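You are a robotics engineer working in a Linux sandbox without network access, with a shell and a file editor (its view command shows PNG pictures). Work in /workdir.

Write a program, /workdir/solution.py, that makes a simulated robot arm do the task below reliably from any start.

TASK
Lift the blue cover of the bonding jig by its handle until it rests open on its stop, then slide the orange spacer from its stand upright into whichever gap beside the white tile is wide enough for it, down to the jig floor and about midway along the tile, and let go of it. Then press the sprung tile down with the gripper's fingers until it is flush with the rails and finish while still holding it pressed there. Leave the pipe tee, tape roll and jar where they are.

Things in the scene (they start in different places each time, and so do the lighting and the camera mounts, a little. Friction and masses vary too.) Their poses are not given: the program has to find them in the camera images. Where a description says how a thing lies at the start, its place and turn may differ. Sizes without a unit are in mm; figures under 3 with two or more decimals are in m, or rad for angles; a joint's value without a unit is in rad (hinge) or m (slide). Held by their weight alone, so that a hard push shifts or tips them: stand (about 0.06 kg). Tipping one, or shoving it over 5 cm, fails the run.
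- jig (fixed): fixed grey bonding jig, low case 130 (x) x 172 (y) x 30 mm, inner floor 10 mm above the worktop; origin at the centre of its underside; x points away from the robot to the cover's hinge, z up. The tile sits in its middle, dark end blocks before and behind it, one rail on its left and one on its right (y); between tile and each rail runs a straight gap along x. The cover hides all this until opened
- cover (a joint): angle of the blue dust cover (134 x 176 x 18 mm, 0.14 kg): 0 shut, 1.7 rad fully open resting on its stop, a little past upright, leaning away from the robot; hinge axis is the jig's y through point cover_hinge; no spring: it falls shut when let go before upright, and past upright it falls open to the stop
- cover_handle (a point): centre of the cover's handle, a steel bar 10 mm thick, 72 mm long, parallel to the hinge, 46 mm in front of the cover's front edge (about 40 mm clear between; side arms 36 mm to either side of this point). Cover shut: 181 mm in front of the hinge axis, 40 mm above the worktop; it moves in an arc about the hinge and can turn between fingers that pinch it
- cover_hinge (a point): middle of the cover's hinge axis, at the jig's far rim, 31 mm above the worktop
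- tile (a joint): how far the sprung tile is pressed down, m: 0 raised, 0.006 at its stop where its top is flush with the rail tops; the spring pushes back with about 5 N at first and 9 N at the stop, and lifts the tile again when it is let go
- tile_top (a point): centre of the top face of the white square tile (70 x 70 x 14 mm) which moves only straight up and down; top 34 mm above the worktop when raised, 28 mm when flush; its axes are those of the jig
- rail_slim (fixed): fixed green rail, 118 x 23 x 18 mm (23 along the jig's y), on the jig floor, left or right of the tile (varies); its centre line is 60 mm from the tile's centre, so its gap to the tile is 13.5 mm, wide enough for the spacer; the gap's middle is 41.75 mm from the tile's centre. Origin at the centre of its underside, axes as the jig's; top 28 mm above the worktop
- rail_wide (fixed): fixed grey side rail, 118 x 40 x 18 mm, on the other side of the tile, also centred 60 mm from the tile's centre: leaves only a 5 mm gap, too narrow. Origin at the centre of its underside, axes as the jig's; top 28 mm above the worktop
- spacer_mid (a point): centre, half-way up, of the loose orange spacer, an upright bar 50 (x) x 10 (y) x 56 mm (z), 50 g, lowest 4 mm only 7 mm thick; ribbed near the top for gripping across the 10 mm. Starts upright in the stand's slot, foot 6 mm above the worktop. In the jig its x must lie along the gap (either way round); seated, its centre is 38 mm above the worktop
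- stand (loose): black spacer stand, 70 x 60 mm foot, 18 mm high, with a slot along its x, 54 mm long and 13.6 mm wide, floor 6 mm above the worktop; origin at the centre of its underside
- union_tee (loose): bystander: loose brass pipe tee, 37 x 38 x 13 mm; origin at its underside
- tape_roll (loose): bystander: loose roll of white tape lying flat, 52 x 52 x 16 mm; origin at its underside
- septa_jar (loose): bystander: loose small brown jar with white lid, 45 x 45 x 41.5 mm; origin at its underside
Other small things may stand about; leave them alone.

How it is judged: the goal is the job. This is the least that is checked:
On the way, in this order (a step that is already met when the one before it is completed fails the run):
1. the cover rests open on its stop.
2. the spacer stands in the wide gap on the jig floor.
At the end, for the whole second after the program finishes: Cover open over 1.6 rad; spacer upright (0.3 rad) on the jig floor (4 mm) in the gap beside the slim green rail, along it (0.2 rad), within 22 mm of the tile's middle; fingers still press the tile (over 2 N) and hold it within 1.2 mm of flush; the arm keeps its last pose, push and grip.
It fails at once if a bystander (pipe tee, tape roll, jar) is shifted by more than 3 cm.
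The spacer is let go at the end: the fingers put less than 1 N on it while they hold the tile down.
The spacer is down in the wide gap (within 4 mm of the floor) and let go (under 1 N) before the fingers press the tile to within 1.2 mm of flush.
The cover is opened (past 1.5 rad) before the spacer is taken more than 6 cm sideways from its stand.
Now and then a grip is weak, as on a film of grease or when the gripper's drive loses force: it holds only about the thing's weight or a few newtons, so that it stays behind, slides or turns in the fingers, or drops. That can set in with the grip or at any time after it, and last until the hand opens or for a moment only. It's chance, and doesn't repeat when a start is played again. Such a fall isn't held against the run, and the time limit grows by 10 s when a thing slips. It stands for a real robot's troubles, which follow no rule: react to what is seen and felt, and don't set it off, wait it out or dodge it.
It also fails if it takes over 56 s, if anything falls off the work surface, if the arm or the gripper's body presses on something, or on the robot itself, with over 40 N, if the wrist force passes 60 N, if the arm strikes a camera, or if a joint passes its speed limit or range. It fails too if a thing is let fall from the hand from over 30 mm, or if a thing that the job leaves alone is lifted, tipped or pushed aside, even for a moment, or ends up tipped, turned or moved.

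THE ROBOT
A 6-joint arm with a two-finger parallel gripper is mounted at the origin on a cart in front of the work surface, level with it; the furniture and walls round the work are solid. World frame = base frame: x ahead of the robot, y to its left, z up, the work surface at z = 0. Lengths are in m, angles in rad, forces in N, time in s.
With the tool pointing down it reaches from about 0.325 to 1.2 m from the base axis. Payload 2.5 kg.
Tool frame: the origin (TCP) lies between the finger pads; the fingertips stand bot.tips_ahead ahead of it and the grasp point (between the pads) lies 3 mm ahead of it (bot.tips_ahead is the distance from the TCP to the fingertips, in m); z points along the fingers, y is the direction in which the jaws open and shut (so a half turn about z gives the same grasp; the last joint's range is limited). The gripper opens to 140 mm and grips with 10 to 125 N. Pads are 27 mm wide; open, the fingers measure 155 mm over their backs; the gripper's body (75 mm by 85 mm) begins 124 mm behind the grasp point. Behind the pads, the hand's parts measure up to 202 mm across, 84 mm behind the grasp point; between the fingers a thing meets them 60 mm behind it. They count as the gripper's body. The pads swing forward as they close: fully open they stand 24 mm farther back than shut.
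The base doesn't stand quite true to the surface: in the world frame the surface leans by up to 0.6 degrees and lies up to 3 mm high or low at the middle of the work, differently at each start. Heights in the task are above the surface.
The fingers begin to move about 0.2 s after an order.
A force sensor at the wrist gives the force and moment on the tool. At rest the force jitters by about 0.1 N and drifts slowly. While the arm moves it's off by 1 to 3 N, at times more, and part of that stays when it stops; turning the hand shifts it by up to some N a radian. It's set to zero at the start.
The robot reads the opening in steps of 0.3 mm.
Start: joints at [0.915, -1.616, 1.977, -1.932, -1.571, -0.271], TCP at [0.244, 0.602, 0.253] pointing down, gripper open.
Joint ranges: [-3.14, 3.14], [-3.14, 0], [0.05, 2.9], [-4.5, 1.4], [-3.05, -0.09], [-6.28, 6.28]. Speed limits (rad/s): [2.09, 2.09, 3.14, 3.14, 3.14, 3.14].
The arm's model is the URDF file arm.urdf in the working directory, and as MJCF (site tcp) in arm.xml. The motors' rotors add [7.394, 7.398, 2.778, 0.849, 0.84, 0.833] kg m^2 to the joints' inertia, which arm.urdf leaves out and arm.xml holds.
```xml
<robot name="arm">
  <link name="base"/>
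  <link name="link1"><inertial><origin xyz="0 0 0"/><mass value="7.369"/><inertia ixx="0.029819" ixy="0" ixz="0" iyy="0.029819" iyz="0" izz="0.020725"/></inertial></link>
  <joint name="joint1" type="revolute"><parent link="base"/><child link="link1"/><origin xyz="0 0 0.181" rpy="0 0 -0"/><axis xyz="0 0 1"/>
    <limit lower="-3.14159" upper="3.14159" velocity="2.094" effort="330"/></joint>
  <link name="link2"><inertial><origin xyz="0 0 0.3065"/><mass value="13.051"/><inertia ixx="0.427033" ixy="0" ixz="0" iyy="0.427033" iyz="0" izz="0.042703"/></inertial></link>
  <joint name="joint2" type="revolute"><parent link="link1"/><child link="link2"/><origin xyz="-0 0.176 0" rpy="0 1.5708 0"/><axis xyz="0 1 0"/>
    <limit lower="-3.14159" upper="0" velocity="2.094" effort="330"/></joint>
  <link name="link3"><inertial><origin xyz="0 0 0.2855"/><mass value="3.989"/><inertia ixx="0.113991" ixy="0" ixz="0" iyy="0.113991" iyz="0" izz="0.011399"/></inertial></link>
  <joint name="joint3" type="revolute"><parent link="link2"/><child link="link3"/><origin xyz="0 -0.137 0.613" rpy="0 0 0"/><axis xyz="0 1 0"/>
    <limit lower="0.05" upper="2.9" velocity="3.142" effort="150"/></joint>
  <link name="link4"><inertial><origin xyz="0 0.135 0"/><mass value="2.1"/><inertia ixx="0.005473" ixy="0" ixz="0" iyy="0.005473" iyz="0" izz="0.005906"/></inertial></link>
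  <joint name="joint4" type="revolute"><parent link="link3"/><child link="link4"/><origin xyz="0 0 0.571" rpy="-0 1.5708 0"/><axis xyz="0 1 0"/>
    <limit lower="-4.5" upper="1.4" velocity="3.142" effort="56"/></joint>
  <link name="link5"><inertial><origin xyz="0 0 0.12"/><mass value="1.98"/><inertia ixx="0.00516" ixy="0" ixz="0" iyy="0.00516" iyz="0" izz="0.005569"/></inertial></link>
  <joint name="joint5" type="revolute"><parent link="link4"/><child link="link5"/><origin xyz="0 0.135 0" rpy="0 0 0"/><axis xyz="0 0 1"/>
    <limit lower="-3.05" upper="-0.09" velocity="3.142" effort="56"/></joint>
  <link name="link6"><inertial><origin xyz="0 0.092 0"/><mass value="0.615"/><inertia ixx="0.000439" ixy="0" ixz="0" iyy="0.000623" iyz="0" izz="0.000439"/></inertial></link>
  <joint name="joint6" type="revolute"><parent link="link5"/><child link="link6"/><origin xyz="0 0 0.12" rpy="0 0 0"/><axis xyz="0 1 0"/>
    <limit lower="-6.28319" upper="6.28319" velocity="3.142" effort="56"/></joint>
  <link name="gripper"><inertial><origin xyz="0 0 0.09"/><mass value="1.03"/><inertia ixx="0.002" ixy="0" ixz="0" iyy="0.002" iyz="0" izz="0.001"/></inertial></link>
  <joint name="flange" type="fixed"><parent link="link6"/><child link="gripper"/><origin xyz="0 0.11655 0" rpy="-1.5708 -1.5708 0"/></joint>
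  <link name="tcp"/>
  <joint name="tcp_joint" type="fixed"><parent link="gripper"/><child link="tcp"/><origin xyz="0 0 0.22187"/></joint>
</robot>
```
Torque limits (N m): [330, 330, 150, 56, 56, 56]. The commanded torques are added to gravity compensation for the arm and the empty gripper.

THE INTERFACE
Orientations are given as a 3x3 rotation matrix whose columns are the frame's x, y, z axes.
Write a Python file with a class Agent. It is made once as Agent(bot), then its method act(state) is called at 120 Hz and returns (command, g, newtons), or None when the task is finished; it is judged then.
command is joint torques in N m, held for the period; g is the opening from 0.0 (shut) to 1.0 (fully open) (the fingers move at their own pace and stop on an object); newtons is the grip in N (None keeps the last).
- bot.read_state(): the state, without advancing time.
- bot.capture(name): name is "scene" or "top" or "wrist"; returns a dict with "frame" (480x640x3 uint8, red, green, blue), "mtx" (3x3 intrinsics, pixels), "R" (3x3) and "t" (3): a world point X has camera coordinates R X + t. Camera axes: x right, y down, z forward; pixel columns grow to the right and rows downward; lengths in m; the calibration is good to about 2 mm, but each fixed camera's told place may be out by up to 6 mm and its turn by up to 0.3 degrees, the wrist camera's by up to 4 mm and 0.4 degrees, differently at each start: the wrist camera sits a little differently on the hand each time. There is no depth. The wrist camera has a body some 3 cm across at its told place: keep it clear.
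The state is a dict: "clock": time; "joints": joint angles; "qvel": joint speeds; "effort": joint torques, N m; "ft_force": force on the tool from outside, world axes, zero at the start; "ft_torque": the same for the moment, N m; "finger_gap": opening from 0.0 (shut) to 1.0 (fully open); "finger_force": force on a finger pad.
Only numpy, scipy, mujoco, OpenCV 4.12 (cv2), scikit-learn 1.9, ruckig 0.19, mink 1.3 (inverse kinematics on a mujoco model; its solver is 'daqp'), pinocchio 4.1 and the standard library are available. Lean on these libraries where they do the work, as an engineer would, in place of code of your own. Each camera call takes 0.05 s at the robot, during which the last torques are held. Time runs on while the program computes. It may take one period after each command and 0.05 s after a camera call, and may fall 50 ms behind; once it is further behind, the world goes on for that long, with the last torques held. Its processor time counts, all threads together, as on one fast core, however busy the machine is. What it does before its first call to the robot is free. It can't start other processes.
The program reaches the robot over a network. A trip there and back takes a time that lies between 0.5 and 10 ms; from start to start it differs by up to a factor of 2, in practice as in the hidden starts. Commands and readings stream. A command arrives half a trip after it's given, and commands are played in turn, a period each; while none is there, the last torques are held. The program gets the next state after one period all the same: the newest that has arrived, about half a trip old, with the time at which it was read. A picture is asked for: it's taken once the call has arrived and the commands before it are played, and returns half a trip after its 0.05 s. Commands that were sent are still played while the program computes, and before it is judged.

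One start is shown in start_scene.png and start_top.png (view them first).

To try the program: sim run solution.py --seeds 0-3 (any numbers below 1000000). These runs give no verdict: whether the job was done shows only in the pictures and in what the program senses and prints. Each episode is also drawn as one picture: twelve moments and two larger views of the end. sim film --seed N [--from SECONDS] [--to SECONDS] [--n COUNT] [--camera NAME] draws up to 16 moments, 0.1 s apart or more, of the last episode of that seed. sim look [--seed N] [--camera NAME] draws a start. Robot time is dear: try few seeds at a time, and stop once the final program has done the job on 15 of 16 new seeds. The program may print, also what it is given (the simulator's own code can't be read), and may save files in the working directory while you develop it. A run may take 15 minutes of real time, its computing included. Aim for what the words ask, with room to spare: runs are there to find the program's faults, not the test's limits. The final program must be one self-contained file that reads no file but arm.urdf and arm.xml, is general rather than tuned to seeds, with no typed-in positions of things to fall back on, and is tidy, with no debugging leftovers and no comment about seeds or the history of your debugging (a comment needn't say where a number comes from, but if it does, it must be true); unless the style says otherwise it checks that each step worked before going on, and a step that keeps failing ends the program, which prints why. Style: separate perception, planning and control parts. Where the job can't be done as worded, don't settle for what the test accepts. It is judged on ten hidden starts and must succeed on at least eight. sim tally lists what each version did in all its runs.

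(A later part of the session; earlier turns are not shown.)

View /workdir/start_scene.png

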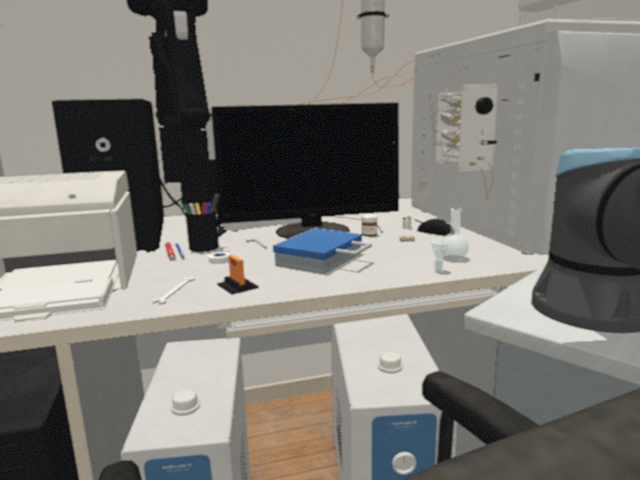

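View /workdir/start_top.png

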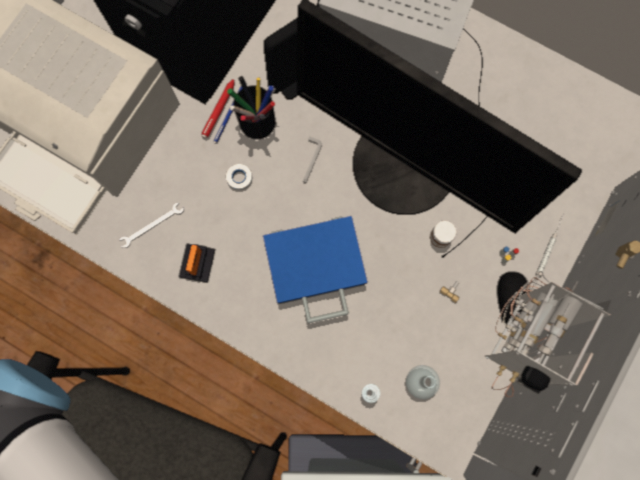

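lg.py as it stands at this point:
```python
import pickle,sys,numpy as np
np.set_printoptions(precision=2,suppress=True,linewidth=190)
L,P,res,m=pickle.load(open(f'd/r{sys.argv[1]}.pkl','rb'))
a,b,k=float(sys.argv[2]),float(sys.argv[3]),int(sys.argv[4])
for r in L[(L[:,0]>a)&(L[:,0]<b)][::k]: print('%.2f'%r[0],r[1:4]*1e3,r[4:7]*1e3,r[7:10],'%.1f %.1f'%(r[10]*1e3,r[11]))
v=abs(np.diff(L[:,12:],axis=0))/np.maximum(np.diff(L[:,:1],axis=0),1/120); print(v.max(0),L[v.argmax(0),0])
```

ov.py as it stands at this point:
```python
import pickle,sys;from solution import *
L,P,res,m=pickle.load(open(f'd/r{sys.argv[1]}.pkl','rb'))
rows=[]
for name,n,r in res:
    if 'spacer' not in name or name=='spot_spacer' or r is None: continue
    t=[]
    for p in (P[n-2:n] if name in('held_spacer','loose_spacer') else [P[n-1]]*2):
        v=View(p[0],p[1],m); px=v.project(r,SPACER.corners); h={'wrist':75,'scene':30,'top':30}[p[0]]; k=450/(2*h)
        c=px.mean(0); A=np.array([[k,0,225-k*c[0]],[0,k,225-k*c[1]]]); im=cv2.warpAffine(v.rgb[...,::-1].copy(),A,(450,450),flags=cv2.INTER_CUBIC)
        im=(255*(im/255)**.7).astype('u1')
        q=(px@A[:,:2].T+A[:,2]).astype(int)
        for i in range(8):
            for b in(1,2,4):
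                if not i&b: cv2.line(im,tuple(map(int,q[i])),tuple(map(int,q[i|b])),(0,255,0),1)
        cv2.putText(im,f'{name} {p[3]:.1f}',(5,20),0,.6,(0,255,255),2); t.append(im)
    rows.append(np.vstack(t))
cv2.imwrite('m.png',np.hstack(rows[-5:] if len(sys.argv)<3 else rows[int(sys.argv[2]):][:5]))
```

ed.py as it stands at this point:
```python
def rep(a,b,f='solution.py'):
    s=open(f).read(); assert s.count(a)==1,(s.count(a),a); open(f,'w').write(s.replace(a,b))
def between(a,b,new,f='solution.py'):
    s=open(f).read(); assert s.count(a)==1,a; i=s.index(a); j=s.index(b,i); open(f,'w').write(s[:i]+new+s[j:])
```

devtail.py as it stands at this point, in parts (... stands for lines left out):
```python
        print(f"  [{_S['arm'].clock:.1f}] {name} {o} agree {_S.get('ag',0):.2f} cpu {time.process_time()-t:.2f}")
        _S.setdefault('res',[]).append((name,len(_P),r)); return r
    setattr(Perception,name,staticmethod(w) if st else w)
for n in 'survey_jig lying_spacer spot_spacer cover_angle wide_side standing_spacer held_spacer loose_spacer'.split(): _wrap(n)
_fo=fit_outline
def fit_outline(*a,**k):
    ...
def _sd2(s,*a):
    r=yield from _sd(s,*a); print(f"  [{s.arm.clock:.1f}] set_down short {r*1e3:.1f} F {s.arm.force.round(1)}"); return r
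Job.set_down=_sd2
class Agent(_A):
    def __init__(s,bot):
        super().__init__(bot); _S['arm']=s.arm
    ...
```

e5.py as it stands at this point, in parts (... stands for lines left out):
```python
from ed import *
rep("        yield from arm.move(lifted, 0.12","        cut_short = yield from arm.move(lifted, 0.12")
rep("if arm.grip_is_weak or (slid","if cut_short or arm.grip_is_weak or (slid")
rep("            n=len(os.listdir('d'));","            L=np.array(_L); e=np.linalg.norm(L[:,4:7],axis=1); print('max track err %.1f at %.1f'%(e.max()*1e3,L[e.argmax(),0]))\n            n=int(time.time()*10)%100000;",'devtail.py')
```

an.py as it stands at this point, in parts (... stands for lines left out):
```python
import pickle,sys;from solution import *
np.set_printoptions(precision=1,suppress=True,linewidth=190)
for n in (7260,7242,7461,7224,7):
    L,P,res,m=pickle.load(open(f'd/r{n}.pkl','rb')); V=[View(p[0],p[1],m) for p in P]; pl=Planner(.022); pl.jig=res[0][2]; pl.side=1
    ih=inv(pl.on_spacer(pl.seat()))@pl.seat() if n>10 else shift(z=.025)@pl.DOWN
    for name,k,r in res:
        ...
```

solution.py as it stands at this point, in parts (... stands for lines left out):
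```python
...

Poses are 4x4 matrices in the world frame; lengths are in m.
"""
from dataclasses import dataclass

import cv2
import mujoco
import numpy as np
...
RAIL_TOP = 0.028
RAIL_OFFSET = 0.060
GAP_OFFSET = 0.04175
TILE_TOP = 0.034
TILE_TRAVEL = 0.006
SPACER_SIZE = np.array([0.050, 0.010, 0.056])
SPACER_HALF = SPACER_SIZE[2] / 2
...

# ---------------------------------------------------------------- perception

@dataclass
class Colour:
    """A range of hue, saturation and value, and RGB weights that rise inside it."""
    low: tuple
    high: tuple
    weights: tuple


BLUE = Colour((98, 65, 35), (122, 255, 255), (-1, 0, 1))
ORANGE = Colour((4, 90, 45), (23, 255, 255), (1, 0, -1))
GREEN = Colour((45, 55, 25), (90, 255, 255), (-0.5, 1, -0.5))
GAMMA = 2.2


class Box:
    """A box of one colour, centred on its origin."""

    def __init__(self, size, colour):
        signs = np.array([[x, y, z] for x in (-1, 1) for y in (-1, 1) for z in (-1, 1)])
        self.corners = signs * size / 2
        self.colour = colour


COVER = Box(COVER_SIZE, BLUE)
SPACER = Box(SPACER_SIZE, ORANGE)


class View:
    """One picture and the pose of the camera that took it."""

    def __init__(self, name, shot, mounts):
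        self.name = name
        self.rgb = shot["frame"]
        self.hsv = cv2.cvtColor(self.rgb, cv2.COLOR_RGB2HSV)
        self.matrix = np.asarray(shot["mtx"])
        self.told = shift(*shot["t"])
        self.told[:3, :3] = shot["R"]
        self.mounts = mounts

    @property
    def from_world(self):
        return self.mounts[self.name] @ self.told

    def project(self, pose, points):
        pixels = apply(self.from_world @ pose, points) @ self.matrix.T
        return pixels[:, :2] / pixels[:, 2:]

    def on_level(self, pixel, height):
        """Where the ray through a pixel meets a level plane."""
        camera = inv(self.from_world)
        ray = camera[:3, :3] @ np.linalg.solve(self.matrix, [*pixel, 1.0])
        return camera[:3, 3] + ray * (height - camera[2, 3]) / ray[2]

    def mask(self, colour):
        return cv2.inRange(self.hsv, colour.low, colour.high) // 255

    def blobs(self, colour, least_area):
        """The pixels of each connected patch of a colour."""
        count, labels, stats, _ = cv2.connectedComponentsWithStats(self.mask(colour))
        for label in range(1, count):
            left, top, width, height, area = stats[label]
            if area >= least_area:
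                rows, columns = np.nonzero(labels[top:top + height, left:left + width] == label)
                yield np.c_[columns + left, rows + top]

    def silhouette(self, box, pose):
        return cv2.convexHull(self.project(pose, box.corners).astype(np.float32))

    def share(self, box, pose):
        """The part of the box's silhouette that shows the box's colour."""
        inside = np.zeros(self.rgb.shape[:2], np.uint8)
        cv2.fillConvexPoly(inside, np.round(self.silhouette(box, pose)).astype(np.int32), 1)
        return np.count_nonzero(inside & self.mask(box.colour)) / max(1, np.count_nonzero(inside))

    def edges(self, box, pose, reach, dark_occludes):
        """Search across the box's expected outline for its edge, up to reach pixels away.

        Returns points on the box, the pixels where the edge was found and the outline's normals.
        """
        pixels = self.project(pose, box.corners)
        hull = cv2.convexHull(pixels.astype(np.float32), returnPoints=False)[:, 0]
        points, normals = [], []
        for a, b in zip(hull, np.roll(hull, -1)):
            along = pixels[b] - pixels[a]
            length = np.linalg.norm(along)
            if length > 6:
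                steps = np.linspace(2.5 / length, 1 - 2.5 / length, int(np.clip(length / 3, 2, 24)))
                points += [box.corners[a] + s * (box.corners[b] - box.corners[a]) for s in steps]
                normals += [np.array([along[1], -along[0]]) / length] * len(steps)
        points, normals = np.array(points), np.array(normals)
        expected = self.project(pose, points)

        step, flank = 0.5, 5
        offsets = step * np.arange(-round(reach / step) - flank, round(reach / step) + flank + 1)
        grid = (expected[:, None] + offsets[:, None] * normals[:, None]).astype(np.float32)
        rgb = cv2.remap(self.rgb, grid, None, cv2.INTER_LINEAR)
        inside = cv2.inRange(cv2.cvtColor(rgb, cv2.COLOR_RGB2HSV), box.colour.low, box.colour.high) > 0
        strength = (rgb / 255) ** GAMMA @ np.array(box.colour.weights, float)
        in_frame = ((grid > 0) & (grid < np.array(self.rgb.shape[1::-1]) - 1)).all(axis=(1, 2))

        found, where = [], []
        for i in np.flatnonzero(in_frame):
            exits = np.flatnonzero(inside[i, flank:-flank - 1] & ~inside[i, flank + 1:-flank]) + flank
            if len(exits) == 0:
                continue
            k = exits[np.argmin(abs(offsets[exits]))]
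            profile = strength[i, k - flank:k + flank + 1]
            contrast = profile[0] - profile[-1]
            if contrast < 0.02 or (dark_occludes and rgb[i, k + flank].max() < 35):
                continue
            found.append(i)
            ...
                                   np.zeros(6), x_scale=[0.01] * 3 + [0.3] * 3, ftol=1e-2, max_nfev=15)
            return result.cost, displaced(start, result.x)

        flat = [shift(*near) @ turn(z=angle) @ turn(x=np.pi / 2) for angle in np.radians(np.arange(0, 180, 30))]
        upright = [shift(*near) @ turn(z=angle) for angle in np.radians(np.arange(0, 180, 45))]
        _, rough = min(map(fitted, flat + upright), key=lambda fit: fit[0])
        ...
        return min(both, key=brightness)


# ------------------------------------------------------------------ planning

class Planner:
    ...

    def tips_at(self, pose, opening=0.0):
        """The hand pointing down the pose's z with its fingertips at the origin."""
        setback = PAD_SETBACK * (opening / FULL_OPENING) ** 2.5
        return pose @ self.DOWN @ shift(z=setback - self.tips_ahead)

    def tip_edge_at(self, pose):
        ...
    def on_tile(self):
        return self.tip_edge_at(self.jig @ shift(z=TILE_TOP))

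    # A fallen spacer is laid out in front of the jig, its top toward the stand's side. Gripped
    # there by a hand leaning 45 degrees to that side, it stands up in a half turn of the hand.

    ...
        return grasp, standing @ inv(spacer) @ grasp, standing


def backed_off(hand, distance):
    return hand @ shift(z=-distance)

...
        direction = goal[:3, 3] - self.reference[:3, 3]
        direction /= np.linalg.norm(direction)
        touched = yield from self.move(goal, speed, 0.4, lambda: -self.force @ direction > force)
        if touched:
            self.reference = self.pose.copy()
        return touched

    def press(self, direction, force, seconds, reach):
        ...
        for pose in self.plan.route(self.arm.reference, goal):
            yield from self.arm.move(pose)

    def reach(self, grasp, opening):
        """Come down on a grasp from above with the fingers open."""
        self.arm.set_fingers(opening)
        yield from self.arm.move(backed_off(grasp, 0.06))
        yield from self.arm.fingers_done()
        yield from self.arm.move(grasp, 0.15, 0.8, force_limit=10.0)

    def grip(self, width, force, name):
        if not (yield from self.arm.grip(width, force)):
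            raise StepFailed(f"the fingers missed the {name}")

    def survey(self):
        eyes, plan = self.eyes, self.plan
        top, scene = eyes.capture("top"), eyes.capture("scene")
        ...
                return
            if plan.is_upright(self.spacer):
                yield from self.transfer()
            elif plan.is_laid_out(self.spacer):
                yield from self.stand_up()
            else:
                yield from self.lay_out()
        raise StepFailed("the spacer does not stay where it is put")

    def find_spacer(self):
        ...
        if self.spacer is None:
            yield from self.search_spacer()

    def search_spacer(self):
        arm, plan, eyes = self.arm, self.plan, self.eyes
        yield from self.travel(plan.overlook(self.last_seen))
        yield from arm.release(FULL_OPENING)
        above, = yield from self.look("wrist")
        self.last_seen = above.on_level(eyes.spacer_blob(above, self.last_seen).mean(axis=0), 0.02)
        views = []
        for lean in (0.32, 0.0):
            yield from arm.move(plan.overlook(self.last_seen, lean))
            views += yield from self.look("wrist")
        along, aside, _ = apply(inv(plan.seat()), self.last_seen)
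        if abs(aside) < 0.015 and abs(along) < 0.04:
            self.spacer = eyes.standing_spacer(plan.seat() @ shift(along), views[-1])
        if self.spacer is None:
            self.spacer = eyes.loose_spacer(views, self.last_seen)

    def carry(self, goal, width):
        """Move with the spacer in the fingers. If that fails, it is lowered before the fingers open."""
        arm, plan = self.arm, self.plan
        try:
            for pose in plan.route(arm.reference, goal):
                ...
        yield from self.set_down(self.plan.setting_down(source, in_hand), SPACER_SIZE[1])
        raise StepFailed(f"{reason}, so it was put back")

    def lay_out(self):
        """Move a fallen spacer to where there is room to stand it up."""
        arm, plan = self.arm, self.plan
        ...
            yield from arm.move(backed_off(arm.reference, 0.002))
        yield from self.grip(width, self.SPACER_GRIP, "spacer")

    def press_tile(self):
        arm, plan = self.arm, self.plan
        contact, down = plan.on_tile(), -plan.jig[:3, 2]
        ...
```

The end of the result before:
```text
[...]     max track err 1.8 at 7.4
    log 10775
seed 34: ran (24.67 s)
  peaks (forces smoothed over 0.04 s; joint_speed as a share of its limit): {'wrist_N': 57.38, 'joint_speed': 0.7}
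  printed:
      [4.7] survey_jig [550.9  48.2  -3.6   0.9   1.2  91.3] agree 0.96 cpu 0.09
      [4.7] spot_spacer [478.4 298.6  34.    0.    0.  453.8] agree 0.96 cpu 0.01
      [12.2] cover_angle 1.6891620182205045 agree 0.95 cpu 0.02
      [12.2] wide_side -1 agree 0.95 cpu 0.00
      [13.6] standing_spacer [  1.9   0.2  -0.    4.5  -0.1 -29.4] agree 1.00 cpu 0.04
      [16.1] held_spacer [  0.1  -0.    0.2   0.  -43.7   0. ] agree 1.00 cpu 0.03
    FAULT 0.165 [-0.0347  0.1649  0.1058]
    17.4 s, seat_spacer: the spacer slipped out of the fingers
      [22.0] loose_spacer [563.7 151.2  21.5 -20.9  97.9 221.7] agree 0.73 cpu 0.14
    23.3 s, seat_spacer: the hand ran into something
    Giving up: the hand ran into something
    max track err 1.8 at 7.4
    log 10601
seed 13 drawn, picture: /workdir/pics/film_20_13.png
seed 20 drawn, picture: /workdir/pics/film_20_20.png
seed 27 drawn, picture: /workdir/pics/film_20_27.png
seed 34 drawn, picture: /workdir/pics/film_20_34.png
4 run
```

```bash
cd /workdir; sim film --seed 20 --from 20 --to 27.2 --n 12 --camera wrist;  sim film --seed 34 --from 17 --to 24.6 --n 12 --camera wrist; python lg.py 10748 7.2 8.2 4; python lg.py 10601 22.5 24 6; python ov.py 10601; ls -t pics | head -3
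```

View /workdir/pics/film_20_20.png

View /workdir/m.png

```text
picture: /workdir/pics/part_1_20.png
picture: /workdir/pics/part_2_34.png
7.21 [434.1  172.05  97.04] [ 1.37 -0.03  1.11] [-4.86  2.08  0.52] 8.6 23.4
7.24 [435.84 171.9  101.93] [1.34 0.04 1.18] [-6.51  2.59  1.32] 8.6 23.4
7.28 [437.74 171.73 106.84] [1.16 0.12 1.2 ] [-7.03  1.71  0.39] 8.6 23.4
7.31 [439.77 171.57 111.75] [1.   0.14 1.12] [-5.89  0.53  1.05] 8.6 23.3
7.34 [441.98 171.37 116.64] [0.84 0.14 1.01] [-5.98  0.17  1.05] 8.6 23.2
7.38 [444.33 171.17 121.49] [0.68 0.1  0.91] [-6.1  -0.53  2.18] 8.6 23.2
7.41 [446.8  170.96 126.29] [0.53 0.06 0.79] [-6.94  0.55  1.4 ] 8.6 23.1
7.44 [449.44 170.73 131.06] [0.34 0.06 0.65] [-6.02  0.22  2.59] 8.6 23.1
7.47 [452.45 170.46 135.89] [0.13 0.07 0.3 ] [-1.59  0.53  0.41] 13.8 0.2
7.51 [455.63 170.25 140.4 ] [-0.83  0.1  -1.03] [ 1.9  -0.59 11.58] 15.3 1.0
7.54 [456.52 170.11 141.75] [-0.85  0.17 -1.14] [-1.39  0.63  3.65] 15.3 1.0
7.58 [456.66 170.1  142.01] [-0.87  0.17 -1.23] [-1.43  0.34  0.92] 15.3 0.7
7.61 [456.57 170.13 141.89] [-0.78  0.14 -1.11] [-1.52  0.    0.42] 15.3 0.6
7.64 [456.45 170.13 141.69] [-0.66  0.14 -0.91] [-1.64  0.07  0.2 ] 15.3 0.7
7.67 [456.33 170.15 141.49] [-0.54  0.13 -0.71] [-1.42  0.37  0.24] 15.3 0.7
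7.71 [456.   170.17 141.25] [-0.21  0.1  -0.47] [-22.27   3.46  16.11] 13.2 11.0
7.74 [453.96 170.29 140.29] [ 1.83 -0.02  0.49] [-42.43   6.62  27.6 ] 8.9 20.6
7.78 [452.62 170.47 139.65] [ 3.17 -0.2   1.13] [-1.8  -0.28 -1.45] 11.1 0.0
7.81 [453.42 170.5  139.95] [ 2.37 -0.23  0.83] [ 0.12  0.72 -0.11] 18.7 0.0
7.84 [454.7  170.44 140.44] [ 1.09 -0.17  0.34] [ 0.21  0.56 -0.41] 27.0 0.4
7.88 [455.77 170.34 140.84] [ 0.02 -0.07 -0.06] [-0.48  0.69  0.34] 31.0 0.5
7.91 [456.29 170.28 141.02] [-0.51 -0.   -0.21] [-6.51  1.08  3.23] 31.3 3.3
7.94 [456.22 170.32 141.19] [-0.47  0.04 -0.09] [-3.32 -0.22 -0.17] 31.3 1.5
7.97 [456.23 170.51 142.1 ] [-0.58  0.11 -0.1 ] [-0.58 -0.5  -2.17] 31.3 0.2
8.01 [456.27 171.04 144.09] [-0.82  0.13 -0.2 ] [ 0.16 -0.44 -2.63] 31.3 0.2
8.04 [456.1  171.95 147.35] [-0.99  0.12 -0.33] [-0.21 -0.95 -2.05] 31.3 0.2
8.07 [455.73 173.24 151.86] [-1.1   0.1  -0.46] [-0.29 -0.59 -1.75] 31.3 0.0
8.11 [455.2  174.86 157.43] [-1.15  0.05 -0.6 ] [-0.32  0.14 -1.27] 31.3 0.0
8.14 [454.51 176.67 163.67] [-1.14  0.01 -0.68] [ 0.55  0.2  -0.6 ] 31.3 0.0
8.18 [453.74 178.59 170.19] [-1.07 -0.03 -0.71] [ 0.07  1.09 -0.73] 31.3 0.0
[0.92 0.61 0.85 1.12 0.96 2.2 ] [19.9   2.35  2.35  2.34  2.42  3.8 ]
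22.51 [547.09 148.15 109.6 ] [0.01 0.   0.15] [ 0.48 -0.36 -1.7 ] 74.0 0.0
22.56 [548.3  148.15 106.66] [-0.    0.    0.06] [ 1.02 -0.46 -1.5 ] 61.4 0.0
22.61 [548.85 148.15 105.39] [-0.02  0.   -0.04] [ 1.54  0.2  -0.87] 48.8 0.0
22.66 [548.98 148.17 105.15] [-0.02 -0.01 -0.13] [ 1.3   0.16 -0.28] 36.5 0.0
22.71 [548.98 148.16 105.15] [-0.02 -0.01 -0.14] [1.5  0.25 0.04] 30.1 0.0
22.76 [549.   148.17 104.99] [-0.   -0.   -0.11] [1.4  0.1  0.72] 30.1 0.0
22.81 [549.24 148.23 104.02] [ 0.02 -0.01 -0.08] [0.65 0.28 1.26] 30.1 0.0
22.86 [549.92 148.37 101.47] [ 0.01  0.01 -0.04] [ 0.91 -0.63  0.66] 30.1 0.0
22.91 [551.11 148.64  96.98] [0.01 0.01 0.02] [ 0.8  -0.16  0.74] 30.1 0.0
22.96 [552.77 149.02  90.81] [-0.01  0.    0.08] [ 0.74 -0.28 -0.11] 30.1 0.0
23.01 [554.66 149.45  83.74] [-0.02  0.    0.13] [ 1.06 -0.36 -1.36] 30.1 0.0
23.06 [556.61 149.9   76.54] [-0.02  0.    0.09] [ 1.43 -0.51 -0.14] 30.1 0.0
23.11 [558.58 150.35  69.38] [-0.04  0.    0.03] [ 0.92 -0.23  0.27] 30.1 0.0
23.16 [560.47 150.79  62.27] [-0.03 -0.    0.04] [2.13 1.03 0.38] 30.1 0.0
23.21 [562.13 151.18  55.96] [-0.   -0.    0.06] [ 1.86  0.44 -1.46] 30.1 0.0
23.26 [563.42 151.45  51.29] [-0.02  0.01  0.01] [-3.06 -0.96  9.33] 30.1 6.5
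23.31 [564.39 150.84  50.51] [-0.55  0.73 -0.85] [-42.53   0.16  57.95] 30.1 29.5
23.36 [563.86 151.17  50.94] [-0.04  0.39 -1.23] [-20.61   0.48  31.98] 30.1 16.0
[1.03 0.62 0.66 1.41 1.17 2.2 ] [ 2.62 18.55 18.57 22.37  2.62  1.18]
part_2_34.png
part_1_20.png
film_20_34.png
```

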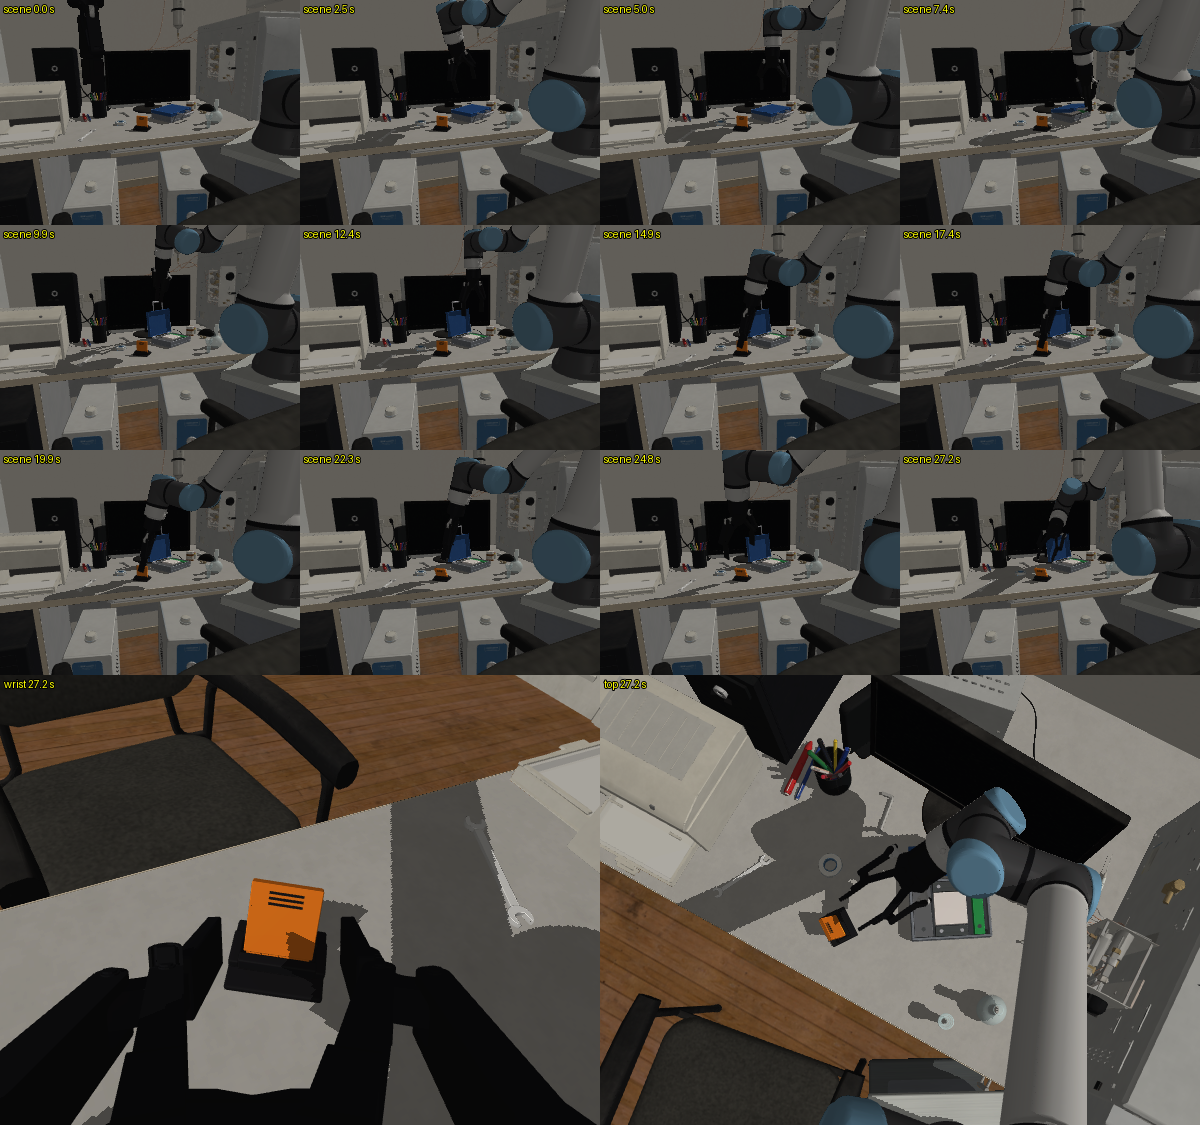

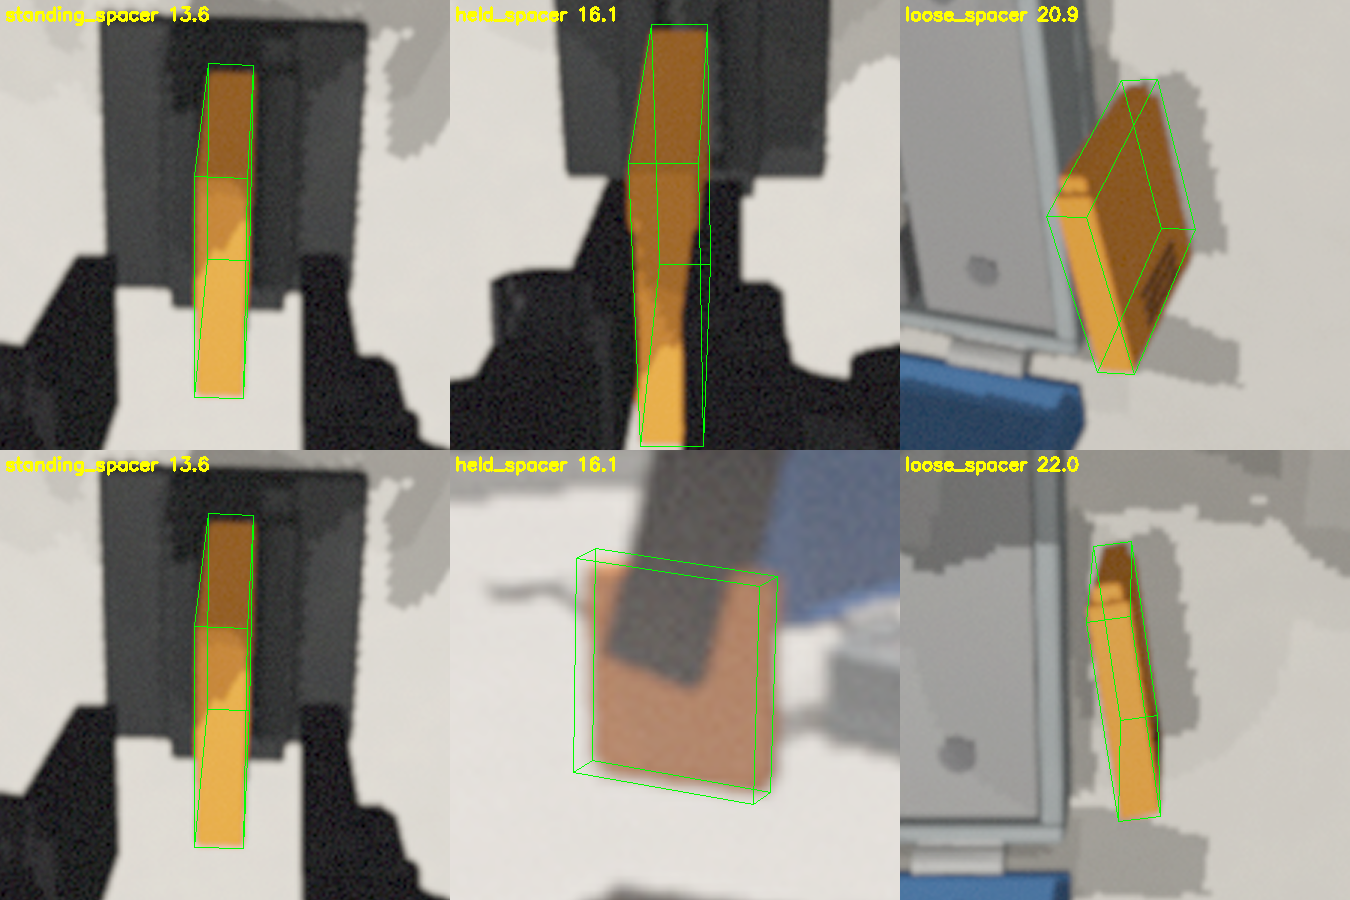

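```bash
cd /workdir; cat > e8.py <<'E'
from ed import *
rep("TILE_TOP = 0.034\n","TILE_SIZE = np.array([0.070, 0.070, 0.014])\nTILE_TOP = 0.034\n")
between("        flat = [shift(*near)","# ------------------------------------------------------------------ planning",'''        def refined(start):
            x, agreement = fit_outline(views, SPACER, lambda x: start @ nudge(x), [0.005] * 3 + [0.1] * 3, (4, 2))
            return agreement, start @ nudge(x)

        starts = [shift(*near) @ turn(z=angle) @ attitude for angle in np.radians(np.arange(0, 180, 36))
                  for attitude in (np.eye(4), turn(x=np.pi / 2), turn(y=np.pi / 2))]
        best = sorted(map(fitted, starts), key=lambda fit: fit[0])[0][1]
        agreement, pose = max((refined(best), refined(best @ turn(y=np.pi / 2))), key=lambda fit: fit[0])
        if agreement < 0.7:
            raise StepFailed("the spacer's outline does not fit the wrist pictures")
        return max((pose, pose @ turn(y=np.pi)), key=lambda pose: self._ribs_seen(pose, views) + 0.05 * pose[2, 2])

    @staticmethod
    def _ribs_seen(pose, views):
        """How dark the stripes are where the ribs should be: the outline does not tell top from foot."""
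        darkness = 0.0
        for view in views:
            eye = inv(view.from_world @ pose)[:3, 3]
            face = np.sign(eye[1]) * SPACER_SIZE[1] / 2
            ribs = np.array([[x, face, z] for x in np.linspace(-0.008, 0.008, 5) for z in np.linspace(0.010, 0.022, 25)])
            values = cv2.remap(view.hsv[..., 2], view.project(pose, ribs)[None].astype(np.float32), None, cv2.INTER_LINEAR)
            dark, light = np.percentile(values, [20, 90])
            darkness += (1 - dark / max(light, 1)) * abs(eye[1]) / np.linalg.norm(eye)
        return darkness


''')
between("    # A fallen spacer is laid","def backed_off",'''
@dataclass
class Regrasp:
    """Grip the spacer across width with the hand at grasp, and set it down at place with the hand at release."""
    grasp: np.ndarray
    width: float
    release: np.ndarray
    place: np.ndarray


class RegraspPlanner:
    """Finds a way to stand a fallen spacer up in front of the jig, or to lay it there for the next try."""

    SLACK = 0.014               # how much wider than the spacer the fingers open
    LEAST_CONTACT = 50e-6       # area of a pad on the spacer

    def __init__(self, plan):
        self.plan = plan
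        jig = plan.jig
        cover = jig @ cover_swing(COVER_STOP) @ shift(*COVER_CENTRE)
        self.obstacles = [(jig @ shift(z=-0.5), np.array([2.0, 2.0, 1.0])),
                          (jig @ shift(z=JIG_SIZE[2] / 2), JIG_SIZE),
                          (jig @ shift(z=TILE_TOP - TILE_SIZE[2] / 2), TILE_SIZE),
                          (cover @ shift(-0.026), COVER_SIZE + [0.052, 0.01, 0.01]),
                          (plan.stand @ shift(z=STAND_SIZE[2] / 2), STAND_SIZE)]

    def best(self, spacer):
        options = []
        for attitude, width, face in self._approaches(spacer):
            for worth, place in self._places():
                carried = place @ inv(spacer)
                if self._may_lean(attitude) and self._may_lean(carried @ attitude):
                    options += [(worth + merit, Regrasp(grasp, width, carried @ grasp, place))
                                for merit, grasp in self._grips(attitude, width, face, carried)]
        if not options:
            raise StepFailed("the fallen spacer lies where the fingers cannot pick it up")
        return max(options, key=lambda option: option[0])[1]

    def _places(self):
        """Standing is best; next is lying with its top to the left, where a leaning hand can stand it up."""
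        plan = self.plan
        stand = plan.in_jig(plan.stand)[1, 3]
        spot = plan.jig @ shift(HANDLE[0] - 0.01, np.clip(stand - np.sign(stand) * 0.19, -0.06, 0.06))
        for quarter in range(4):
            heading_turn = turn(z=quarter * np.pi / 2)
            yield 4.0 - 0.1 * (quarter % 2), spot @ shift(z=SPACER_HALF) @ heading_turn
            for face in (0.0, np.pi):
                lying = spot @ shift(z=SPACER_SIZE[1] / 2) @ heading_turn @ turn(x=-np.pi / 2) @ turn(z=face)
                yield (2.0 if quarter == 0 else 0.0), lying

    @staticmethod
    def _approaches(spacer):
        """Hand attitudes at the spacer's centre, the width between the pads and the outline they press on."""
        for axis, to_jaws in enumerate((turn(z=-np.pi / 2), np.eye(4), turn(x=np.pi / 2))):
            for angle in np.radians(np.arange(0, 360, 15)):
                local = to_jaws @ turn(y=angle)
                attitude = spacer @ local
                if attitude[2, 2] < -0.5:
                    if attitude[0, 0] > 0:
                        local = local @ turn(z=np.pi)
                    face = cv2.convexHull(apply(inv(local), SPACER.corners)[:, [0, 2]].astype(np.float32) * 1000)
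                    yield spacer @ local, SPACER_SIZE[axis], face

    def _may_lean(self, hand):
        """A little any way, or much to the left and back, where the arm came from and there is room."""
        x, y, z = -self.plan.in_jig(hand)[:3, 2]
        return z > np.cos(0.3) or (z > np.cos(0.85) and 1.4 < np.arctan2(y, x) < 2.8)

    def _grips(self, attitude, width, face, carried):
        """For a few places along the spacer, the deepest grip with room at both ends, and its merit."""
        for aside in (-0.012, -0.006, 0.0, 0.006, 0.012):
            for depth in np.arange(0.006, -0.026, -0.001):
                grasp = self.plan.tips_at(attitude @ shift(aside, 0, depth) @ Planner.DOWN, width)
                room = min(self._room(grasp, width), self._room(carried @ grasp, width))
                if room < 0.0012:
                    continue
                pad = np.array([[aside + x * PAD_WIDTH / 2, depth - z] for x, z in
                                ((-1, 0), (1, 0), (1, 0.06), (-1, 0.06))], np.float32) * 1000
                area, patch = cv2.intersectConvexConvex(face, pad)
                if area * 1e-6 > self.LEAST_CONTACT:
                    off_centre = np.linalg.norm(patch.mean(axis=0)) / 1000
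                    yield min(area / 300, 0.5) + min(50 * room, 0.2) - 15 * off_centre - attitude[2, 2], grasp
                break

    def _room(self, hand, width):
        """Least distance from the open hand to the worktop, the jig, the open cover and the stand."""
        points = hand_points(width + self.SLACK, self.plan.tips_ahead - pad_setback(width))
        return min((abs((apply(hand, points) - pose[:3, 3]) @ pose[:3, :3]) - size / 2).max(axis=1).min()
                   for pose, size in self.obstacles)


def pad_setback(opening):
    """How far the pads stand back from where they are when shut."""
    return PAD_SETBACK * (opening / FULL_OPENING) ** 2.5


@lru_cache
def hand_points(opening, tips):
    """Points on the outside of the fingers, knuckles, body, camera and wrist, in the tool frame."""
    back = opening / 2 + PAD_THICKNESS
    sections = [(PAD_WIDTH / 2, back, tips), (PAD_WIDTH / 2, back, tips - 0.02), (0.016, back + 0.012, tips - 0.045),
                (0.02, back + 0.03, -0.055), (0.02, 0.066 + opening / 4, -0.081), (0.04, 0.07, -0.12)]
    sections += [(0.06, 0.06, z) for z in np.arange(-0.14, -0.36, -0.02)]
    points = [[i * x, j * y, z] for x, y, z in sections for i in (-1, 0, 1) for j in (-1, 1)]
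    points += [[i * PAD_WIDTH / 2, j * (back - PAD_THICKNESS - 0.006), tips] for i in (-1, 1) for j in (-1, 1)]
    return np.array(points + [[0.09, 0.01, -0.2]])


''')
rep('''        setback = PAD_SETBACK * (opening / FULL_OPENING) ** 2.5
        return pose @ self.DOWN @ shift(z=setback - self''','''        return pose @ self.DOWN @ shift(z=pad_setback(opening) - self''')
rep("from dataclasses import dataclass\n","from dataclasses import dataclass\nfrom functools import lru_cache\n")
rep('''            elif plan.is_laid_out(self.spacer):
                yield from self.stand_up()
            else:
                yield from self.lay_out()
''','''            else:
                yield from self.regrasp()
''')
between("    def search_spacer","    def carry(self",'''    def search_spacer(self):
        arm, plan, eyes = self.arm, self.plan, self.eyes
        for _ in range(2):
            aimed_at = self.last_seen
            yield from self.travel(plan.overlook(aimed_at))
            yield from arm.release(FULL_OPENING)
            above, = yield from self.look("wrist")
            self.last_seen = above.on_level(eyes.spacer_blob(above, aimed_at).mean(axis=0), 0.025)
            if np.linalg.norm((self.last_seen - aimed_at)[:2]) < 0.05:
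                break
        along, aside, _ = apply(inv(plan.seat()), self.last_seen)
        if abs(aside) < 0.015 and abs(along) < 0.04:
            self.spacer = eyes.standing_spacer(plan.seat() @ shift(along), above)
        if self.spacer is None:
            yield from arm.move(plan.overlook(self.last_seen, 0.32))
            slanting, = yield from self.look("wrist")
            self.spacer = eyes.loose_spacer([above, slanting], self.last_seen)

''')
between("    def lay_out(self","    def press_tile",'''    def regrasp(self):
        """Move a fallen spacer to the front of the jig, standing it up if that can be done in one go."""
        arm, plan, fallen = self.arm, self.plan, self.spacer
        step = RegraspPlanner(plan).best(fallen)
        self.spacer = None
        yield from self.reach(backed_off(step.grasp, 0.008), step.width + RegraspPlanner.SLACK)
        if (yield from arm.touch(step.grasp, 0.02, 3.0)):
            yield from arm.move(backed_off(arm.reference, 0.002))
        release = step.place @ inv(fallen) @ arm.reference
        yield from self.grip(step.width, self.SPACER_GRIP, "spacer")
        height = plan.CARRY_HEIGHT + SPACER_HALF
        yield from self.carry(plan.raised(arm.reference, max(0.02, height - plan.in_jig(fallen)[2, 3])), step.width)
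        yield from self.carry(plan.raised(release, height - plan.in_jig(step.place)[2, 3]), step.width)
        yield from self.carry(plan.raised(release, 0.010), step.width)
        yield from self.set_down(release, step.width)
        self.spacer = step.place
        yield from self.withdraw()
        if plan.is_upright(step.place):
            yield from arm.move(plan.raised(arm.reference, 0.03))

''')
between("    def reach(self","    def grip(self, width, force, name",'''    def reach(self, grasp, opening):
        """Come down on a grasp with the fingers open, feeling the way over the last part."""
        arm = self.arm
        arm.set_fingers(opening)
        yield from arm.move(backed_off(grasp, 0.06))
        yield from arm.fingers_done()
        yield from arm.move(backed_off(grasp, 0.032), 0.15, 1.0)
        yield from arm.tare()
        if (yield from arm.touch(grasp, 0.045, 4.0)):
            raise StepFailed("the fingers met something on their way to the grip")

''')
rep('''        if touched:
            self.reference = self.pose.copy()
''','''        if touched:
            self.reference = shift(*-0.0002 * direction) @ self.pose
''')
rep("    release: np.ndarray\n","")
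rep("Regrasp(grasp, width, carried @ grasp, place)","Regrasp(grasp, width, place)")
rep(" and set it down at place with the hand at release."," and set it down at place.")
rep("class Agent(_A):",'''_b=RegraspPlanner.best
def _b2(s,sp):
    t=time.process_time(); r=_b(s,sp); j=s.plan.in_jig
    print('  regrasp of',j(sp)[:3,3],'up',j(sp)[2,:3],'w',r.width,'back',-j(r.grasp)[:3,2],'-> u',j(r.place)[:3,2],'back',-j(r.place@inv(sp)@r.grasp)[:3,2],'cpu %.2f'%(time.process_time()-t)); return r
RegraspPlanner.best=_b2
class Agent(_A):''','devtail.py')
E
python e8.py; cat > an.py <<'E'
import pickle,sys,time;from solution import *
np.set_printoptions(precision=2,suppress=True,linewidth=190)
def show(pl,sp):
    for k in range(4):
        if pl.is_upright(sp): print('     upright'); return
        t=time.time()
        try: r=RegraspPlanner(pl).best(sp)
        except StepFailed as e: print('    ',e,time.time()-t); return
        j=pl.in_jig; print('    w',r.width,'tip in sp',apply(inv(sp)@r.grasp,np.array([0,0,.02]))*1e3,'back',-j(r.grasp)[:3,2],'-> u',j(r.place)[:3,2],'back',-j(r.place@inv(sp)@r.grasp)[:3,2],'%.2f'%(time.time()-t)); sp=r.place
for n in (9198,9175,9304,10601):
    L,P,res,m=pickle.load(open(f'd/r{n}.pkl','rb')); V=[View(p[0],p[1],m) for p in P]; pl=Planner(.022); pl.jig=res[0][2]; pl.side=1
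    pl.stand=res[1][2]@shift(z=-.034); E=Perception(None)
    for name,k,r in res:
        if name=='loose_spacer':
          for vs in ([V[k-2],V[k-1]],[V[k-3],V[k-2]]):
            t=time.time(); s=E.loose_spacer(vs,r[:3,3]+[.005,0,.01]); print(n,pl.in_jig(s)[:3,3]*1e3,'u',pl.in_jig(s)[:3,2],'n',pl.in_jig(s)[:3,1],'old u',pl.in_jig(r)[:3,2],E._ribs_seen(s,vs),E._ribs_seen(s@turn(y=np.pi),vs),time.time()-t)
          show(pl,s)
print('lean in stand')
for a in(.65,-.65,1.2): show(pl,pl.stand@shift(z=.008)@turn(x=a)@shift(z=.03))
print('lean on wall')
for a in(0,1.57,3.14,4.71): show(pl,pl.jig@shift(0,.086+.022,.021)@turn(x=-.62)@turn(z=a)@turn(x=np.pi/2))
print('flat by wall')
for a in(0,.7,1.57): show(pl,pl.jig@shift(0,.086+.031+.008*(a==.7),.005)@turn(z=a)@turn(x=np.pi/2))
print('flat on stand'); show(pl,pl.stand@shift(z=.023)@turn(x=np.pi/2))
print('on side in gap'); show(pl,pl.jig@shift(0,.042,.035)@turn(y=np.pi/2));show(pl,pl.jig@shift(0,.042,.035)@turn(y=-np.pi/2))
E
python an.py
```

```text
9198 [-70.35 126.88   4.79] u [-1.    0.03  0.02] n [0.02 0.02 1.  ] old u [-1.    0.03  0.02] 0.647000538434082 0.011213922119105824 0.14873743057250977
9198 [-70.8  127.14   5.57] u [-1.    0.02  0.05] n [ 0.05 -0.01  1.  ] old u [-1.    0.03  0.02] 0.7197432216317217 0.3304149537546079 0.1374833583831787
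    w 0.056 tip in sp [ 0.   -2.43  0.  ] back [ 0.05 -0.01  1.  ] -> u [-0.  1.  0.] back [-0. -0.  1.] 0.39
    w 0.05 tip in sp [  0.     6.48 -10.49] back [-0.    0.71  0.71] -> u [ 0. -0.  1.] back [-0.    0.71  0.71] 0.29
     upright
9175 [ -0.29 181.47   4.84] u [0.3  0.95 0.01] n [-0.01 -0.    1.  ] old u [0.3  0.95 0.01] 0.6734705644339798 0.17004458543866754 0.13637924194335938
9175 [  2.95 178.69  -0.25] u [ 0.94 -0.3  -0.19] n [ 0.19 -0.05  0.98] old u [0.3  0.95 0.01] 0.1408013383336575 0.005663582844252311 0.14349007606506348
    w 0.05 tip in sp [  0.     0.92 -12.67] back [-0.06  0.03  1.  ] -> u [0. 1. 0.] back [-0.   -0.26  0.97] 0.19
    w 0.05 tip in sp [  0.     6.48 -10.49] back [-0.    0.71  0.71] -> u [-0.  0.  1.] back [-0.    0.71  0.71] 0.18
     upright
9304 [ 6.21 16.09 32.88] u [-0.98  0.03  0.18] n [0.18 0.03 0.98] old u [-0.   -1.   -0.01] 0.3194782835878225 0.23520175897485135 0.13157224655151367
9304 [ 1.   19.59 39.84] u [-0.   -1.   -0.02] n [-0.01 -0.02  1.  ] old u [-0.   -1.   -0.01] 0.7140304346716132 0.01004036858607075 0.1395578384399414
    w 0.056 tip in sp [ 0.   -3.43  0.  ] back [-0.01 -0.02  1.  ] -> u [0. 1. 0.] back [ 0. -0.  1.] 0.68
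    w 0.05 tip in sp [  0.     6.48 -10.49] back [-0.    0.71  0.71] -> u [-0. -0.  1.] back [-0.    0.71  0.71] 0.30
     upright
10601 [ 22.06 101.89  25.79] u [ 0.99  0.13 -0.02] n [ 0.13 -0.99 -0.03] old u [0.1  0.02 1.  ] 0.1971342319930494 0.013218100860956667 0.21683239936828613
10601 [ 22.24 101.74  25.46] u [ 0.99  0.12 -0.03] n [ 0.12 -0.99 -0.02] old u [0.1  0.02 1.  ] 0.19347501051259464 0.012193964325030067 0.20108461380004883
    w 0.056 tip in sp [-10.91  -6.06  -0.  ] back [-0.06  0.69  0.72] -> u [-1.  0.  0.] back [0.   0.71 0.71] 0.04
    w 0.05 tip in sp [-0.    2.83  0.  ] back [-0.  0.  1.] -> u [-0.  1.  0.] back [0. 0. 1.] 0.26
    w 0.05 tip in sp [ -0.    -6.48 -10.49] back [0.   0.71 0.71] -> u [-0.  0.  1.] back [0.   0.71 0.71] 0.28
     upright
lean in stand
    w 0.05 tip in sp [ 0.    0.12 -8.36] back [-0.05  0.13  0.99] -> u [-0.  0.  1.] back [-0.    0.71  0.71] 0.11
     upright
    w 0.05 tip in sp [ 0.   -0.12 -8.36] back [ 0.05 -0.13  0.99] -> u [-0.  0.  1.] back [0.   0.71 0.71] 0.18
     upright
    w 0.05 tip in sp [0.   0.54 6.36] back [-0.04  0.1   0.99] -> u [-0.  1.  0.] back [-0.    0.26  0.97] 0.58
    w 0.05 tip in sp [  0.     6.48 -10.49] back [-0.    0.71  0.71] -> u [-0.  0.  1.] back [-0.    0.71  0.71] 0.32
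     upright
lean on wall
    w 0.05 tip in sp [-0.    0.16  0.04] back [-0.    0.35  0.94] -> u [-0.  1.  0.] back [-0.    0.26  0.97] 0.40
    w 0.05 tip in sp [  0.     6.48 -10.49] back [-0.    0.71  0.71] -> u [-0.  0.  1.] back [-0.    0.71  0.71] 0.29
     upright
    w 0.056 tip in sp [ 0.11 -0.41 -0.  ] back [-0.    0.35  0.94] -> u [-0.  1.  0.] back [ 0.26 -0.    0.97] 0.35
    w 0.05 tip in sp [  0.     6.48 -10.49] back [-0.    0.71  0.71] -> u [-0.  0.  1.] back [-0.    0.71  0.71] 0.31
     upright
    w 0.05 tip in sp [ 0.    0.16 -0.04] back [-0.    0.35  0.94] -> u [-0.  1.  0.] back [-0.   -0.26  0.97] 0.36
    w 0.05 tip in sp [  0.     6.48 -10.49] back [-0.    0.71  0.71] -> u [-0.  0.  1.] back [-0.    0.71  0.71] 0.29
     upright
    w 0.056 tip in sp [-0.11 -0.41  0.  ] back [-0.    0.35  0.94] -> u [-0.  1.  0.] back [-0.26 -0.    0.97] 0.29
    w 0.05 tip in sp [  0.     6.48 -10.49] back [-0.    0.71  0.71] -> u [-0.  0.  1.] back [-0.    0.71  0.71] 0.28
     upright
flat by wall
    w 0.05 tip in sp [ 0.   -2.83 -0.  ] back [-0.  0.  1.] -> u [-0.  1.  0.] back [-0. -0.  1.] 0.83
    w 0.05 tip in sp [  0.     6.48 -10.49] back [-0.    0.71  0.71] -> u [-0.  0.  1.] back [-0.    0.71  0.71] 0.30
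     upright
    w 0.05 tip in sp [ 0.   -2.83  0.  ] back [-0.  0.  1.] -> u [-0.  1.  0.] back [-0. -0.  1.] 0.85
    w 0.05 tip in sp [  0.     6.48 -10.49] back [-0.    0.71  0.71] -> u [-0.  0.  1.] back [-0.    0.71  0.71] 0.26
     upright
    w 0.056 tip in sp [-0.   -3.43  0.  ] back [-0.  0.  1.] -> u [-0.  1.  0.] back [-0. -0.  1.] 0.89
    w 0.05 tip in sp [  0.     6.48 -10.49] back [-0.    0.71  0.71] -> u [-0.  0.  1.] back [-0.    0.71  0.71] 0.29
     upright
flat on stand
    w 0.05 tip in sp [ 0.   -2.83 -0.  ] back [-0.  0.  1.] -> u [-0.  1.  0.] back [-0. -0.  1.] 0.29
    w 0.05 tip in sp [  0.     6.48 -10.49] back [-0.    0.71  0.71] -> u [-0.  0.  1.] back [-0.    0.71  0.71] 0.31
     upright
on side in gap
     the fallen spacer lies where the fingers cannot pick it up 0.05413103103637695
     the fallen spacer lies where the fingers cannot pick it up 0.0555720329284668
```

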